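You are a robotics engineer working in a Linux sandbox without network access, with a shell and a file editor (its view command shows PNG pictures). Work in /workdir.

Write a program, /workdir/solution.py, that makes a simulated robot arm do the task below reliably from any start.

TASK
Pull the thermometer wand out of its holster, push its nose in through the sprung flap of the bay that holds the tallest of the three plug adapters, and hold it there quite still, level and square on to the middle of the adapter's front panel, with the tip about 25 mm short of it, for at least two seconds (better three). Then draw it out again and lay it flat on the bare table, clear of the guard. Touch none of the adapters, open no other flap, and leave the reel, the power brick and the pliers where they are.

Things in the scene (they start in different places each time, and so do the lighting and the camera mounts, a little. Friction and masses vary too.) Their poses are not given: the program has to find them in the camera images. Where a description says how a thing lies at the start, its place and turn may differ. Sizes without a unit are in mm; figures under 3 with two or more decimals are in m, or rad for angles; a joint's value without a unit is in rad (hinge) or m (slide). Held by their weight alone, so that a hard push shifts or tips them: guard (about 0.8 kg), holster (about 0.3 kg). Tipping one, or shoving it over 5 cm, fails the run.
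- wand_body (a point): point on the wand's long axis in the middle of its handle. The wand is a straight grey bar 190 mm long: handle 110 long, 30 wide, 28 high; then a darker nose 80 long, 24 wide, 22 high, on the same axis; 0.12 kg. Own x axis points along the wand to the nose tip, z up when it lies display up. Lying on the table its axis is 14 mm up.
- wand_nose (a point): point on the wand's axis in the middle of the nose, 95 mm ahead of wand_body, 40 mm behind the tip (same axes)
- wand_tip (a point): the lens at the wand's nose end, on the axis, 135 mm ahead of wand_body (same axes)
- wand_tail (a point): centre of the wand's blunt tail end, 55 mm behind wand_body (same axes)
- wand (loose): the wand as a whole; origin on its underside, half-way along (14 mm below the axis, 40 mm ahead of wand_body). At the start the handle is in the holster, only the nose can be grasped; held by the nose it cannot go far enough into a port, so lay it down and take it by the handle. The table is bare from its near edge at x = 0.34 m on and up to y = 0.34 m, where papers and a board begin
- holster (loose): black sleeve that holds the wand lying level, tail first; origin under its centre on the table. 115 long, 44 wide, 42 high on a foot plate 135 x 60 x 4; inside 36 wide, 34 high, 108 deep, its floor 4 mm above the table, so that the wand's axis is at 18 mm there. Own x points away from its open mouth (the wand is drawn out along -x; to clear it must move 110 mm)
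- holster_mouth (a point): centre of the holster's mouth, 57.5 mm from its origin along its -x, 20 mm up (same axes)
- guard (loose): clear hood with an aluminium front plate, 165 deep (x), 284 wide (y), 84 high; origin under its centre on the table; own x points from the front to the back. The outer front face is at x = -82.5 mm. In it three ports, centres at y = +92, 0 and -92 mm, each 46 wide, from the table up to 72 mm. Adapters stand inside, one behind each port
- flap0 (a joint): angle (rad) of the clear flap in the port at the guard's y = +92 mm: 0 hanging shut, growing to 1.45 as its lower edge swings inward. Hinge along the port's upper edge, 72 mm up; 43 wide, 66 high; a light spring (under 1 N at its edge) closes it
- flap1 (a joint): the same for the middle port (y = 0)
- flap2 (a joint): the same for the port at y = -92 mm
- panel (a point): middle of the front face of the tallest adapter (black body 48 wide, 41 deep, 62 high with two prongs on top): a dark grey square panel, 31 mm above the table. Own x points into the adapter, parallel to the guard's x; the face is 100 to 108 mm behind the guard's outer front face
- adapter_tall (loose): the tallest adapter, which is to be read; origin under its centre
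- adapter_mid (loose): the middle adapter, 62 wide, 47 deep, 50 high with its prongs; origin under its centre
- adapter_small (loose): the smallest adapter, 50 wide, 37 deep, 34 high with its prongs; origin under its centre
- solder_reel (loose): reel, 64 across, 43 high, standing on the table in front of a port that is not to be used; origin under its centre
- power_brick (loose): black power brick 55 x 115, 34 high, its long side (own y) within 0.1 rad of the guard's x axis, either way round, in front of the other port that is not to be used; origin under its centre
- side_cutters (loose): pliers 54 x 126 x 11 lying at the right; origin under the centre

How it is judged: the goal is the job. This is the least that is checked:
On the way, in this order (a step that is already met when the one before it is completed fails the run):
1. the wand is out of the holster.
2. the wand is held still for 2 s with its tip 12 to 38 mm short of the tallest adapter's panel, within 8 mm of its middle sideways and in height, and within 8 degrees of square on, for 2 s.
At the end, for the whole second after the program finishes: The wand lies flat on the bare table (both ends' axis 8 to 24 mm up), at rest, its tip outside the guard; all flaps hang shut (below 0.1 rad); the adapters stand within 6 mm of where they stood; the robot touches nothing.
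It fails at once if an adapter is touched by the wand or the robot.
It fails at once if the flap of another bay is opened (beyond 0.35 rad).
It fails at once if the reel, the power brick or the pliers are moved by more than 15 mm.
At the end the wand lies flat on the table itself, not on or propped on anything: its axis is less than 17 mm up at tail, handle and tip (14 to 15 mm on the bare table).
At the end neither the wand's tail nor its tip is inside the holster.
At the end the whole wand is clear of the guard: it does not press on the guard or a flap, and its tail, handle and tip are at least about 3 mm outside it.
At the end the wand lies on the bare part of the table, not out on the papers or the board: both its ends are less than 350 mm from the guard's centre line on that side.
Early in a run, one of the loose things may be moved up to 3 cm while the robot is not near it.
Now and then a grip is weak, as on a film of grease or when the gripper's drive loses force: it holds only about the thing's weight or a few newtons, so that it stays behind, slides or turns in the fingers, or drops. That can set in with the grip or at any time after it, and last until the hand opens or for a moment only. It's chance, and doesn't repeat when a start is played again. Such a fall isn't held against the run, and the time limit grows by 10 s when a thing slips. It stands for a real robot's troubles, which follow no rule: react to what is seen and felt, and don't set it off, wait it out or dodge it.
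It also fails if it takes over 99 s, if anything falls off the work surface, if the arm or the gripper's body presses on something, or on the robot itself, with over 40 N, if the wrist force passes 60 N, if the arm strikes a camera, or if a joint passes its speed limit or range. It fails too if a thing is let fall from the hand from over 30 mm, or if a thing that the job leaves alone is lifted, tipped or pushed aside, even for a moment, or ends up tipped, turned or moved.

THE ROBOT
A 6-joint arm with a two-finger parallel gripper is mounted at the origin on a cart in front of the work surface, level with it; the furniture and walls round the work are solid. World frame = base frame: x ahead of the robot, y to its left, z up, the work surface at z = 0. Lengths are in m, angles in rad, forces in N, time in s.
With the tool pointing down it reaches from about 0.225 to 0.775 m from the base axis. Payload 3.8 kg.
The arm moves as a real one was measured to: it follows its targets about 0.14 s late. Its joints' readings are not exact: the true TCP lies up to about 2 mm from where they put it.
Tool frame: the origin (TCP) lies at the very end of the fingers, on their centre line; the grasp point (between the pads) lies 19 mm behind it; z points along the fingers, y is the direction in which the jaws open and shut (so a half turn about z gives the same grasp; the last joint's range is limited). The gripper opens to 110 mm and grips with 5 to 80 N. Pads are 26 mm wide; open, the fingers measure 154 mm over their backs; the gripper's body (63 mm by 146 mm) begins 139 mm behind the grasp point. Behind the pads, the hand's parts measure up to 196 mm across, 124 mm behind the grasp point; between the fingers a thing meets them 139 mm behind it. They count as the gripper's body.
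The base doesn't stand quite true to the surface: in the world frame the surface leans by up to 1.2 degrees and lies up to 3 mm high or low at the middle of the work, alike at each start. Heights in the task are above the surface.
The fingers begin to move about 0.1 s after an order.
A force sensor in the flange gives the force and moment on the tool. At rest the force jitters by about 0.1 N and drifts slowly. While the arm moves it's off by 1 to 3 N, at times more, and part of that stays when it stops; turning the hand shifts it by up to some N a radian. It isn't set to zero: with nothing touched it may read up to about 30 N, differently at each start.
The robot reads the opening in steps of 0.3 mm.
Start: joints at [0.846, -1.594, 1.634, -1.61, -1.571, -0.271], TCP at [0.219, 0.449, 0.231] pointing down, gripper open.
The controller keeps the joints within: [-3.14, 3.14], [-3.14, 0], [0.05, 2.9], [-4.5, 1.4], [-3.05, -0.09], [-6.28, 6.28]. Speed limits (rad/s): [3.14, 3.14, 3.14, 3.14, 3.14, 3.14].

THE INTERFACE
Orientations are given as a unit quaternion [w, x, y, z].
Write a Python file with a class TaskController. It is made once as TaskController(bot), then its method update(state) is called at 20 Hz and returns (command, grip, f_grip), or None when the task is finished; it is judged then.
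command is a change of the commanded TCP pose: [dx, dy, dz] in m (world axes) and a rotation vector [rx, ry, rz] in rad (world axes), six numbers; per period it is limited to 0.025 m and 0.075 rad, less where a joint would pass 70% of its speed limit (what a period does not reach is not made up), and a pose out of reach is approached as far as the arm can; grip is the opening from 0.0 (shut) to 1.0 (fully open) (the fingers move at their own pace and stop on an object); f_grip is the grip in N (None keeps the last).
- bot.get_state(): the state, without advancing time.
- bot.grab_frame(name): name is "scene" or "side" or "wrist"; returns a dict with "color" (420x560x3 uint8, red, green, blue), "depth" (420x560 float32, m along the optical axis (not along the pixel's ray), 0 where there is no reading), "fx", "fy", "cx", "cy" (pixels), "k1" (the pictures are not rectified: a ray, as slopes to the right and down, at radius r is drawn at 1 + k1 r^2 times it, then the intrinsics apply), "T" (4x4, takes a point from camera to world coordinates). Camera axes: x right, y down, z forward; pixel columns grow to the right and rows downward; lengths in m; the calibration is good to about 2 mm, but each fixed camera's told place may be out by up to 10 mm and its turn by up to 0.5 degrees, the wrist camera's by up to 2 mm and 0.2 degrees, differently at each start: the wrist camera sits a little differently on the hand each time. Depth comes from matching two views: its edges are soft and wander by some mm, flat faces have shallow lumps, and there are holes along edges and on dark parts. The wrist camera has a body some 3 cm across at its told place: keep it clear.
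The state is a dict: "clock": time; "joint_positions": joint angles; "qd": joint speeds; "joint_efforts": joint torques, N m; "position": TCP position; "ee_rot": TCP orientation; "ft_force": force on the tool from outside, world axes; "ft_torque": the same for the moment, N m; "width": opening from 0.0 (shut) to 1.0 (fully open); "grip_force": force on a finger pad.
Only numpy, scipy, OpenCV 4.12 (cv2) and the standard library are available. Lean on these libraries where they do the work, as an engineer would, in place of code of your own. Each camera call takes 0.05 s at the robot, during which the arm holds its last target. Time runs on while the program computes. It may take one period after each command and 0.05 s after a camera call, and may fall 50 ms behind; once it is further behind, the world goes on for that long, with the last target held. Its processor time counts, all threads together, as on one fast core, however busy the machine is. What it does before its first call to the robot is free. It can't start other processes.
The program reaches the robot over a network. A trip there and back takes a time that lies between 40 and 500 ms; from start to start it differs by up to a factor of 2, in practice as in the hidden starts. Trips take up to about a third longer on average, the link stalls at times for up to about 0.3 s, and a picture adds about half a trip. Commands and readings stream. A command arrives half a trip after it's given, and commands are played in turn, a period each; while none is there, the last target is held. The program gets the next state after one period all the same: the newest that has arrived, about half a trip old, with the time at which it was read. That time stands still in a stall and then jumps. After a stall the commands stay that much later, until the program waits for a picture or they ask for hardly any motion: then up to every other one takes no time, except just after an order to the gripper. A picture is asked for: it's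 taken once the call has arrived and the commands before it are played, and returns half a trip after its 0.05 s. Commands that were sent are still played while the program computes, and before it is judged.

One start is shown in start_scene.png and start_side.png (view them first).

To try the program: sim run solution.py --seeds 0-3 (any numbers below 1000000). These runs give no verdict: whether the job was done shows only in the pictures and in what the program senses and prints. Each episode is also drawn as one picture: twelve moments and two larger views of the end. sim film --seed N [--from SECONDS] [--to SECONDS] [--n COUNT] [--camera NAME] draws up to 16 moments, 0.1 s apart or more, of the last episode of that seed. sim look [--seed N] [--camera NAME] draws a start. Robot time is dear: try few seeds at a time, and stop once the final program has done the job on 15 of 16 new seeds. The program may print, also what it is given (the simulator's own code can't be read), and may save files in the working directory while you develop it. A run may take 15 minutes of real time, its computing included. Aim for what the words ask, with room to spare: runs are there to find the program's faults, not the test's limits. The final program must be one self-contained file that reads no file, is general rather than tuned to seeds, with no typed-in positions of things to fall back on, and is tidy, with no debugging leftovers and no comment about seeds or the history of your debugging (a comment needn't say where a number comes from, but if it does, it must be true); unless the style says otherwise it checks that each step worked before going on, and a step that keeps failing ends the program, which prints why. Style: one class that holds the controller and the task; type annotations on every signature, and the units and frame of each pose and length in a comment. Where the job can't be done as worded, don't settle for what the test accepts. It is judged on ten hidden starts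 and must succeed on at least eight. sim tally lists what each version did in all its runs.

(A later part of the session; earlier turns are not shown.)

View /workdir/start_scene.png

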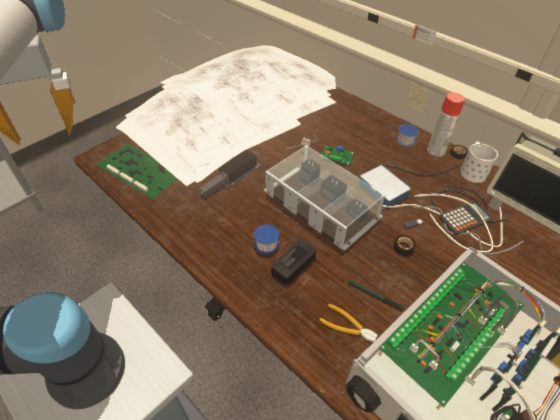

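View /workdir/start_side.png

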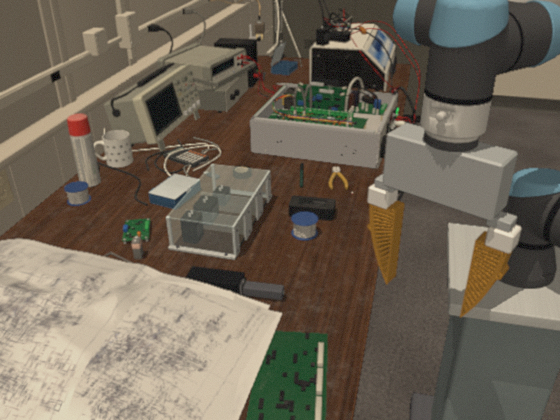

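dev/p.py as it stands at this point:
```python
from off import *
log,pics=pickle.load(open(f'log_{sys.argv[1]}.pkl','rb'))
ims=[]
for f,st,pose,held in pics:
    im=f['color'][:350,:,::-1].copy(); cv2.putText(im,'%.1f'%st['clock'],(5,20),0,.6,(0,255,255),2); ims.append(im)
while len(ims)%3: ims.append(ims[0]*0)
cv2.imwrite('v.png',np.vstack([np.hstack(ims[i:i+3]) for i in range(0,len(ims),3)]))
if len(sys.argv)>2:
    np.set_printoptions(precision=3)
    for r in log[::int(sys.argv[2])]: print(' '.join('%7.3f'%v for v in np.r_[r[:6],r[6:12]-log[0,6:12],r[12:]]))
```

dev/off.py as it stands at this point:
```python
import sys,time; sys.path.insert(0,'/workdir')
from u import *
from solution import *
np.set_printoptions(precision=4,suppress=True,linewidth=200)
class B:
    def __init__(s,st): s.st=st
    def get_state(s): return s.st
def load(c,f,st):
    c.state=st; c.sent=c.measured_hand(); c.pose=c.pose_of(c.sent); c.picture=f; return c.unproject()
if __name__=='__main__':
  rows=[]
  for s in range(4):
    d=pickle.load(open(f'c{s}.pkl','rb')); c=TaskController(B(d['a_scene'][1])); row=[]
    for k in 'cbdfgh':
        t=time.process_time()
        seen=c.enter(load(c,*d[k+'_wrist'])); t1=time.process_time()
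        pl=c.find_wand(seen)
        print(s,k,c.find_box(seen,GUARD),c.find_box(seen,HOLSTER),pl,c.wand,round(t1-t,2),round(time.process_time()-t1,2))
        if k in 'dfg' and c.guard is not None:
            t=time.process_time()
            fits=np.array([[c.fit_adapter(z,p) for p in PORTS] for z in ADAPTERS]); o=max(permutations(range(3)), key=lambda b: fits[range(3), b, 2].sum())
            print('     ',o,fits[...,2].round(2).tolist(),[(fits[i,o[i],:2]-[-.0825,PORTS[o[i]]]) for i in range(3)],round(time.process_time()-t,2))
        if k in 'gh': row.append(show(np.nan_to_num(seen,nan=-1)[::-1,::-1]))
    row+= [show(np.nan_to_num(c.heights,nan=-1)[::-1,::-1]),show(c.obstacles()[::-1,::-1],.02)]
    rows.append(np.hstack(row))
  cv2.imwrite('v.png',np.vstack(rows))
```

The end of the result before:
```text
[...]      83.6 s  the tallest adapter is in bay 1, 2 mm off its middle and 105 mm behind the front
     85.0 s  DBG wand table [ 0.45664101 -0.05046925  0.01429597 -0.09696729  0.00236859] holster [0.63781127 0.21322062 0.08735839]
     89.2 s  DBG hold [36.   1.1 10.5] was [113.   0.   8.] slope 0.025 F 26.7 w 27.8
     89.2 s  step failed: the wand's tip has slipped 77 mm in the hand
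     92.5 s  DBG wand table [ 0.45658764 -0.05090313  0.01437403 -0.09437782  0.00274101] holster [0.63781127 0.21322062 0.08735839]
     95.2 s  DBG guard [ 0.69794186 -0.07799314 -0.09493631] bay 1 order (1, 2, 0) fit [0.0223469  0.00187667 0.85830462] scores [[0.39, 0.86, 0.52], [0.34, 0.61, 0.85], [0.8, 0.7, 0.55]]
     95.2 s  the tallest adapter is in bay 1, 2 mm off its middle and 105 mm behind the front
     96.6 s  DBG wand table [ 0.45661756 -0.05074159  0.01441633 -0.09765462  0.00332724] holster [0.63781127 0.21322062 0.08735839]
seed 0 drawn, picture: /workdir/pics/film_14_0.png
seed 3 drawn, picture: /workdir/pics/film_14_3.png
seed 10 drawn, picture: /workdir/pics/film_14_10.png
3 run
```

```bash
cd /workdir/dev; python3 p.py 3890 3 | awk '($1>8&&$1<17)||($1>33&&$1<36.5)||($1>46&&$1<50)'; python3 - <<'E'
from off import *
log,pics=pickle.load(open('log_3436.pkl','rb'))
g=log[:,-1]
print([(round(r[0],2),round(r[-2],1),round(r[-1])) for r in log if 0<r[-1]<48][:80])
ims=[]
for id,ts in (('3436',(34.2,54.9,79.5)),('3890',(11.1,12.2,38.3))):
  log,pics=pickle.load(open(f'log_{id}.pkl','rb'))
  for t in ts:
    f,st,pose,held=min(pics,key=lambda p:abs(p[1]['clock']-t))
    z=f['depth']; c=cv2.applyColorMap((np.clip((z-.17)/.1,0,1)*255).astype('u1'),cv2.COLORMAP_TURBO); c[z==0]=0
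    ims.append(np.vstack([f['color'][:350,130:430,::-1],c[:350,130:430]]))
cv2.imwrite('v.png',np.hstack(ims))
E
```

View /workdir/dev/v.png

```bash
cd /workdir; sim film --seed 0 --from 33 --to 36.5 --n 12 --camera side
```

```text
  8.058   0.533   0.244   0.010   3.040  -0.000 -10.669 -10.200  -0.203  -0.498   0.333  -0.041  41.938   0.000
  8.208   0.533   0.244   0.010   3.040   0.000 -11.485 -10.413   0.351  -0.501   0.354  -0.031  41.938   0.000
  8.358   0.533   0.244   0.010   3.040   0.000 -11.346 -11.058   0.583  -0.515   0.344  -0.024  41.938   0.000
  8.508   0.533   0.244   0.010   3.040   0.000 -11.330 -10.619   0.522  -0.507   0.347  -0.026  41.938   0.000
  8.658   0.533   0.244   0.010   3.040   0.000 -11.503 -10.767   0.514  -0.508   0.369  -0.022  21.664  49.625
  8.808   0.533   0.244   0.010   3.040   0.000 -11.397 -10.984   0.775  -0.539   0.363  -0.035  21.664  49.997
  8.958   0.533   0.244   0.011   3.040   0.000 -11.121 -10.773   0.656  -0.511   0.347  -0.037  22.774  11.115
  9.108   0.532   0.244   0.012   3.040   0.000 -11.476 -11.013  -0.663  -0.532   0.318  -0.031  22.774  10.991
  9.258   0.524   0.245   0.012   3.040   0.000 -10.982 -10.810  -0.453  -0.506   0.249  -0.027  22.774  10.990
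  9.408   0.511   0.246   0.012   3.040   0.000 -10.457 -10.711  -0.646  -0.519   0.199  -0.033  22.774  10.990
  9.558   0.497   0.247   0.012   3.040   0.000 -10.747 -10.771  -1.250  -0.531   0.371  -0.030  22.774  10.989
  9.708   0.484   0.249   0.012   3.040   0.000 -10.251 -11.076  -1.513  -0.544   0.204  -0.025  22.774  10.990
  9.850   0.470   0.250   0.012   3.040   0.000 -10.242 -10.562  -0.484  -0.505   0.270  -0.030  22.774  10.990
 10.000   0.457   0.251   0.012   3.040   0.000 -10.777 -10.405  -1.570  -0.535   0.312  -0.025  22.774  10.990
 10.158   0.444   0.253   0.012   3.040   0.000 -10.526  -9.963  -1.429  -0.508   0.282  -0.036  22.774  10.990
 10.308   0.430   0.254   0.012   3.040   0.000 -10.524 -11.166  -1.040  -0.513   0.294  -0.028  22.774  10.990
 10.458   0.417   0.256   0.012   3.040   0.000 -10.314 -10.203  -1.678  -0.511   0.282  -0.035  22.774  10.990
 10.600   0.408   0.256   0.012   3.040   0.000 -10.060 -10.901  -0.766  -0.519   0.297  -0.040  22.774  10.990
 10.750   0.407   0.257   0.012   3.040   0.000 -11.350 -10.965  -0.657  -0.512   0.375  -0.033  22.774  10.990
 10.908   0.407   0.257   0.012   3.040   0.000 -10.564 -10.578  -1.157  -0.496   0.381  -0.035  22.774  10.989
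 11.058   0.407   0.257   0.012   3.040   0.000 -10.362 -10.747  -1.404  -0.511   0.305  -0.032  22.774  10.989
 11.542   0.407   0.257   0.019   3.040   0.000 -10.622 -10.614  -1.698  -0.507   0.270  -0.026  22.774  10.989
 11.700   0.407   0.257   0.034   3.040   0.000 -10.793 -10.924  -2.193  -0.518   0.285  -0.029  22.774  10.989
 11.850   0.407   0.257   0.041   3.040   0.000 -11.279 -11.162  -1.779  -0.514   0.410  -0.035  19.997  49.999
 12.000   0.407   0.257   0.041   3.040   0.000 -10.890 -11.020  -1.737  -0.523   0.422  -0.028  19.997  49.999
 12.150   0.407   0.257   0.041   3.040   0.000 -10.731 -10.649  -1.888  -0.510   0.423  -0.031  19.997  49.999
 12.517   0.407   0.254   0.041   3.040   0.000 -10.966 -10.421  -2.266  -0.500   0.420  -0.034  19.997  49.999
 12.658   0.407   0.247   0.041   3.040   0.000 -10.793  -9.907  -1.676  -0.420   0.413  -0.030  19.997  49.999
 12.817   0.407   0.240   0.041   3.040   0.000 -10.932 -10.056  -1.928  -0.475   0.407  -0.028  19.997  49.999
 12.967   0.407   0.237   0.041   3.040   0.000 -10.725 -10.710  -1.003  -0.497   0.416  -0.035  19.997  49.999
 13.117   0.407   0.237   0.036   3.040   0.000 -11.138 -10.355  -1.344  -0.568   0.423  -0.027  19.997  49.999
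 13.267   0.407   0.237   0.023   3.040   0.000 -11.515 -10.452  -1.142  -0.527   0.422  -0.023  19.997  49.999
 13.417   0.407   0.237   0.013   3.040   0.000 -11.324  -9.829  -0.733  -0.492   0.433  -0.025  19.997  49.999
 13.567   0.407   0.237   0.010   3.040  -0.000 -11.443 -10.472  -1.864  -0.513   0.424  -0.038  19.997  49.999
 13.708   0.407   0.237   0.007   3.040  -0.000 -11.510 -10.824  -0.657  -0.510   0.401  -0.031  22.497  12.000
 13.867   0.407   0.237   0.005   3.040  -0.000 -11.845 -10.360   0.717  -0.505   0.409  -0.035  22.497  12.000
 14.017   0.407   0.237   0.005   3.040  -0.000 -18.780 -11.204  21.592  -0.954   2.654  -0.068  22.497  12.002
 14.167   0.407   0.237   0.005   3.040  -0.000 -20.547 -11.909  26.025  -1.262   3.273  -0.088  22.497  12.005
 14.317   0.407   0.237   0.005   3.040  -0.000 -20.118 -11.965  24.909  -1.247   3.096  -0.079  22.497  12.004
 14.467   0.407   0.237   0.005   3.040  -0.000 -20.052 -12.186  24.908  -1.264   3.113  -0.078  22.497  12.004
 14.617   0.407   0.237   0.005   3.040  -0.000 -20.034 -12.145  24.984  -1.279   3.114  -0.071  22.497  12.004
 14.758   0.407   0.237   0.005   3.040  -0.000 -19.982 -12.221  24.790  -1.285   3.120  -0.082  22.497  12.004
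 14.917   0.407   0.237   0.005   3.040  -0.000 -19.945 -12.284  24.839  -1.284   3.116  -0.084  22.497  12.004
 15.067   0.407   0.237   0.005   3.040  -0.000 -20.117 -12.091  24.755  -1.285   3.117  -0.071  22.497  12.004
 15.217   0.407   0.237   0.005   3.040  -0.000 -20.029 -12.180  24.798  -1.279   3.116  -0.074  22.497  12.004
 15.367   0.407   0.237   0.005   3.040  -0.000 -20.206 -12.028  24.744  -1.291   3.120  -0.080  22.497  12.004
 15.517   0.407   0.237   0.005   3.040  -0.000 -20.212 -12.393  24.931  -1.287   3.115  -0.079  22.497  12.004
 15.667   0.407   0.237   0.005   3.040  -0.000 -20.137 -12.236  24.777  -1.285   3.116  -0.084  22.497  12.004
 15.817   0.407   0.237   0.005   3.040  -0.000 -20.140 -12.288  25.006  -1.279   3.124  -0.075  22.497  12.004
 15.967   0.407   0.237   0.006   3.040   0.002 -19.989 -12.157  24.838  -1.283   3.113  -0.071  22.497  12.004
 16.108   0.407   0.237   0.006   3.040   0.002 -11.479 -10.709  -0.229  -0.568   0.374  -0.027  27.496   0.000
 16.267   0.407   0.237   0.006   3.040   0.002 -11.332 -10.636   0.369  -0.513   0.363  -0.021  43.327   0.000
 16.400   0.407   0.237   0.009   3.040   0.002 -11.546 -10.462   0.230  -0.500   0.352  -0.024  43.883   0.000
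 16.558   0.407   0.237   0.021   3.040   0.002 -11.370 -10.468   0.166  -0.494   0.356  -0.018  43.883   0.000
 16.717   0.407   0.237   0.042   3.040   0.001 -11.442  -9.756  -1.205  -0.504   0.366  -0.028  43.883   0.000
 16.867   0.407   0.237   0.069   3.040   0.001 -10.566 -10.849  -0.828  -0.510   0.341  -0.027  43.883   0.000
 33.142   0.465   0.231   0.006  -3.241   0.002 -11.589 -10.440   0.647  -0.495   0.369  -0.025  48.049   0.000
 33.283   0.465   0.231   0.006  -3.241   0.002 -11.832 -10.624   0.783  -0.510   0.386  -0.036  26.663  50.000
 33.442   0.465   0.231   0.008  -3.241   0.002 -11.623 -10.432   0.895  -0.513   0.393  -0.015  26.663  49.999
 33.592   0.465   0.231   0.017  -3.241   0.002 -11.407 -10.414  -1.228  -0.503   0.351  -0.022  26.663  49.998
 33.742   0.465   0.231   0.023  -3.241   0.002 -11.110 -10.596  -2.630  -0.497   0.334  -0.027  26.663  49.998
 33.892   0.463   0.227   0.023  -3.198   0.002 -11.041 -11.218  -0.491  -0.512   0.348  -0.032  26.663  49.998
 34.042   0.457   0.218   0.023  -3.089   0.002 -10.240 -10.508  -1.184  -0.442   0.286  -0.046  26.663  49.998
 34.192   0.448   0.203   0.023  -2.916   0.002 -10.680 -11.184  -2.285  -0.462   0.274  -0.035  26.663  49.998
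 34.342   0.437   0.187   0.023  -2.721   0.002  -9.320 -11.849  -1.892  -0.508   0.227  -0.035  26.663  49.997
 34.492   0.426   0.171   0.023  -2.526   0.001  -9.066 -13.643  -1.261  -0.619   0.221  -0.026  26.663  49.996
 34.633   0.415   0.154   0.023  -2.331   0.001  -8.932 -14.665  -1.453  -0.658   0.187  -0.025  26.663  49.996
 34.792   0.405   0.138   0.023  -2.136   0.001  -6.289 -15.659  -1.212  -0.706   0.104  -0.004  26.663  49.996
 34.942   0.394   0.121   0.023  -1.941   0.000  -5.460 -17.037  -2.147  -0.699   0.022  -0.007  26.663  49.996
 35.092   0.387   0.106   0.023  -1.746   0.000  -2.605 -18.552  -1.666  -0.721  -0.020  -0.009  26.663  49.996
 35.242   0.386   0.101   0.022  -1.681   0.000  -2.132 -18.518  -0.475  -0.722  -0.040   0.011  26.663  49.996
 35.392   0.386   0.101   0.017  -1.681   0.000  -0.603 -18.808  -1.301  -0.852  -0.116   0.025  28.885  11.998
 35.542   0.386   0.101   0.011  -1.681   0.000  -0.557 -18.595  -0.753  -0.712  -0.159   0.014  28.885  11.998
 35.692   0.386   0.101   0.007  -1.681   0.000  -0.097 -17.986  -1.041  -0.685  -0.156   0.018  28.885  11.998
 35.842   0.386   0.101   0.007  -1.681   0.000  -1.222 -17.989  -0.678  -0.695  -0.095   0.012  28.885  12.307
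 35.992   0.386   0.101   0.007  -1.681   0.000  -1.550 -18.250   1.779  -0.705   0.025   0.005  28.885  13.273
 36.142   0.386   0.101   0.007  -1.681   0.000  -1.495 -18.123   2.409  -0.719   0.059  -0.001  28.885  13.522
 36.292   0.386   0.101   0.007  -1.681   0.000  -1.919 -17.961   3.752  -0.698   0.199  -0.007  40.827   1.353
 36.442   0.386   0.101   0.007  -1.681   0.000  -2.391 -17.858   3.899  -0.691   0.317  -0.011  43.883   1.545
 46.117   0.386   0.100   0.051  -1.682   0.003  -0.753 -18.435   1.250  -0.725  -0.144  -0.003  48.049   0.000
 46.267   0.386   0.100   0.042  -1.682   0.003  -0.246 -18.295   0.566  -0.718  -0.145   0.009  48.049   0.000
 46.417   0.386   0.100   0.033  -1.682   0.003  -0.672 -17.585  -0.534  -0.731  -0.133   0.016  48.049   0.000
 46.558   0.386   0.100   0.024  -1.682   0.003   0.031 -18.320   0.378  -0.733  -0.165   0.012  48.049   0.000
 46.717   0.386   0.100   0.015  -1.682   0.003  -0.970 -18.098   0.198  -0.726  -0.151   0.013  48.049   0.000
 46.858   0.386   0.100   0.008  -1.682   0.003   0.232 -17.608   0.405  -0.710  -0.176   0.004  48.049   0.000
 47.017   0.386   0.100   0.006  -1.682   0.003  -1.312 -17.972   1.288  -0.702  -0.056   0.004  48.049   0.505
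 47.158   0.386   0.100   0.006  -1.682   0.003  -2.590 -18.030   6.579  -0.825   0.326  -0.025  48.049   2.278
 47.317   0.386   0.100   0.006  -1.682   0.003  -4.504 -17.801  11.848  -0.893   0.579  -0.049  48.049   3.963
 47.467   0.386   0.100   0.006  -1.682   0.003  -4.790 -17.911  12.331  -0.909   0.620  -0.052  48.049   4.149
 47.617   0.386   0.100   0.006  -1.682   0.003  -4.633 -18.102  12.423  -0.913   0.624  -0.048  48.049   4.168
 47.767   0.386   0.100   0.006  -1.682   0.003  -4.718 -17.908  12.425  -0.910   0.635  -0.053  48.049   4.171
 47.917   0.386   0.100   0.006  -1.682   0.003  -4.733 -18.117  12.253  -0.912   0.638  -0.048  48.049   4.171
 48.067   0.386   0.100   0.006  -1.682   0.003  -4.624 -17.997  12.351  -0.921   0.640  -0.052  48.049   4.171
 48.217   0.386   0.100   0.006  -1.682   0.003  -4.656 -17.904  12.371  -0.920   0.644  -0.056  48.049   4.171
 48.367   0.386   0.100   0.006  -1.682   0.003  -4.731 -17.931  12.348  -0.927   0.628  -0.055  48.049   4.171
 48.517   0.386   0.100   0.006  -1.682   0.003  -4.579 -17.979  12.282  -0.920   0.631  -0.046  48.049   4.172
 48.658   0.386   0.100   0.006  -1.682   0.003  -4.730 -17.964  12.507  -0.914   0.632  -0.053  48.049   4.172
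 48.808   0.386   0.100   0.006  -1.682   0.003  -4.844 -18.018  12.495  -0.932   0.629  -0.057  48.049   4.172
 48.967   0.386   0.100   0.006  -1.682   0.003  -4.789 -18.025  12.386  -0.938   0.644  -0.059  48.049   4.172
 49.108   0.387   0.100   0.007  -1.682   0.003  -4.613 -18.333  12.593  -0.927   0.635  -0.047  48.049   4.171
 49.267   0.387   0.100   0.007  -1.682   0.003  -4.898 -17.907  12.338  -0.932   0.656  -0.051  48.049   4.214
 49.417   0.387   0.100   0.007  -1.682   0.003  -2.244 -17.886   7.077  -0.795   0.184  -0.016  44.160   2.104
 49.558   0.387   0.100   0.010  -1.682   0.003  -2.389 -17.916   6.256  -0.787   0.204  -0.013  43.883   2.016
 49.708   0.387   0.100   0.022  -1.682   0.002  -2.067 -18.012   5.230  -0.767   0.180  -0.005  43.883   1.831
 49.867   0.387   0.100   0.043  -1.682   0.002  -0.304 -18.459  -0.956  -0.742  -0.138   0.011  43.883   0.045
[(np.float64(8.7), np.float64(22.2), 19), (np.float64(11.42), np.float64(22.5), 12), (np.float64(11.48), np.float64(22.5), 12), (np.float64(11.52), np.float64(22.5), 12), (np.float64(11.58), np.float64(22.5), 12), (np.float64(11.62), np.float64(22.5), 12), (np.float64(11.68), np.float64(22.5), 12), (np.float64(11.72), np.float64(22.5), 12), (np.float64(11.78), np.float64(22.5), 12), (np.float64(12.48), np.float64(22.5), 12), (np.float64(12.52), np.float64(22.5), 12), (np.float64(12.58), np.float64(22.5), 12), (np.float64(12.62), np.float64(22.5), 12), (np.float64(12.68), np.float64(22.5), 12), (np.float64(12.72), np.float64(22.5), 12), (np.float64(12.78), np.float64(22.5), 12), (np.float64(12.82), np.float64(22.5), 12), (np.float64(12.88), np.float64(22.5), 12), (np.float64(12.92), np.float64(22.5), 12), (np.float64(12.98), np.float64(22.5), 12), (np.float64(13.02), np.float64(22.5), 12), (np.float64(13.08), np.float64(22.5), 12), (np.float64(34.53), np.float64(28.9), 12), (np.float64(34.58), np.float64(28.9), 12), (np.float64(34.63), np.float64(28.9), 12), (np.float64(34.68), np.float64(28.9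), 12), (np.float64(34.73), np.float64(28.6), 12), (np.float64(34.78), np.float64(28.1), 12), (np.float64(34.83), np.float64(27.5), 12), (np.float64(34.88), np.float64(27.8), 12), (np.float64(34.93), np.float64(28.1), 12), (np.float64(34.98), np.float64(28.3), 12), (np.float64(35.03), np.float64(28.3), 12), (np.float64(35.08), np.float64(28.6), 12), (np.float64(35.13), np.float64(28.6), 12), (np.float64(35.18), np.float64(28.6), 12), (np.float64(35.23), np.float64(28.6), 12), (np.float64(35.28), np.float64(28.6), 12), (np.float64(35.33), np.float64(28.6), 12), (np.float64(35.38), np.float64(28.6), 12), (np.float64(35.43), np.float64(28.6), 12), (np.float64(48.48), np.float64(27.8), 24), (np.float64(48.52), np.float64(27.8), 21), (np.float64(48.58), np.float64(27.8), 20), (np.float64(48.62), np.float64(27.8), 20), (np.float64(48.68), np.float64(27.8), 20), (np.float64(48.72), np.float64(27.8), 20), (np.float64(48.78), np.float64(27.8), 20), (np.float64(48.82), np.float64(27.8), 20), (np.float64(48.88), np.float64(27.8), 20), (np.float64(48.92), np.float64(27.8), 20), (np.float64(48.98), np.float64(27.8), 20), (np.float64(49.02), np.float64(27.8), 20), (np.float64(49.08), np.float64(27.8), 20), (np.float64(49.12), np.float64(27.8), 20), (np.float64(49.18), np.float64(27.8), 20), (np.float64(49.22), np.float64(27.8), 20), (np.float64(49.27), np.float64(27.8), 20), (np.float64(49.32), np.float64(27.8), 20), (np.float64(49.38), np.float64(27.8), 20), (np.float64(49.42), np.float64(27.8), 20), (np.float64(49.48), np.float64(27.8), 20), (np.float64(49.52), np.float64(27.8), 20), (np.float64(49.58), np.float64(27.8), 20), (np.float64(49.62), np.float64(27.8), 20), (np.float64(49.68), np.float64(27.8), 20), (np.float64(49.72), np.float64(27.8), 20), (np.float64(49.78), np.float64(27.8), 20), (np.float64(49.82), np.float64(27.8), 20), (np.float64(49.88), np.float64(27.8), 20), (np.float64(49.92), np.float64(27.8), 20), (np.float64(49.98), np.float64(27.8), 20), (np.float64(50.02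), np.float64(27.8), 20), (np.float64(50.08), np.float64(27.8), 20), (np.float64(50.12), np.float64(27.8), 20), (np.float64(50.18), np.float64(27.8), 20), (np.float64(50.22), np.float64(27.8), 20), (np.float64(50.28), np.float64(27.8), 20), (np.float64(50.32), np.float64(27.8), 20), (np.float64(50.38), np.float64(27.8), 20)]
```

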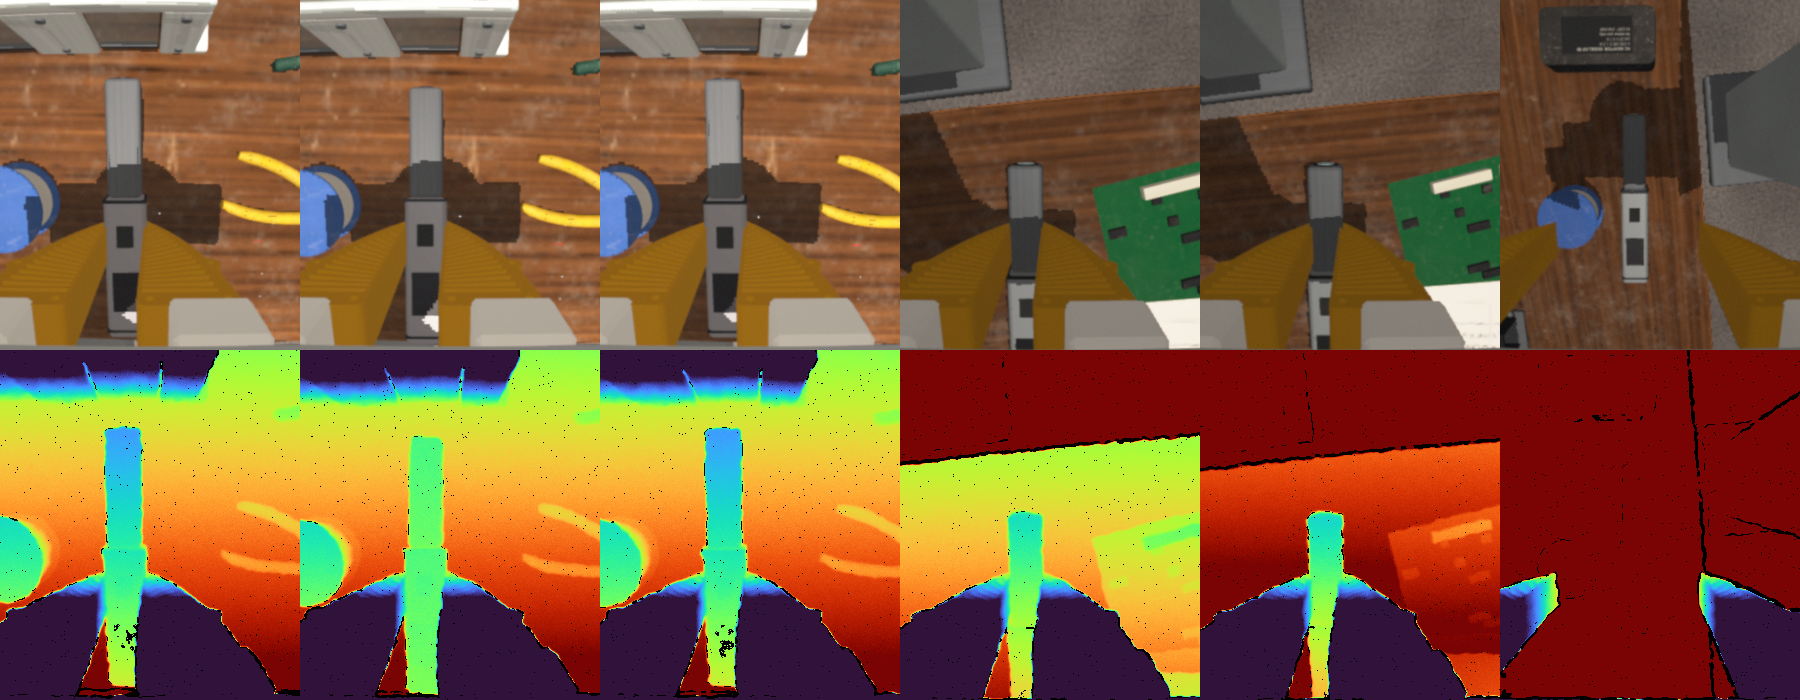

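```text
picture: /workdir/pics/part_0_0.png
```

View /workdir/pics/part_0_0.png

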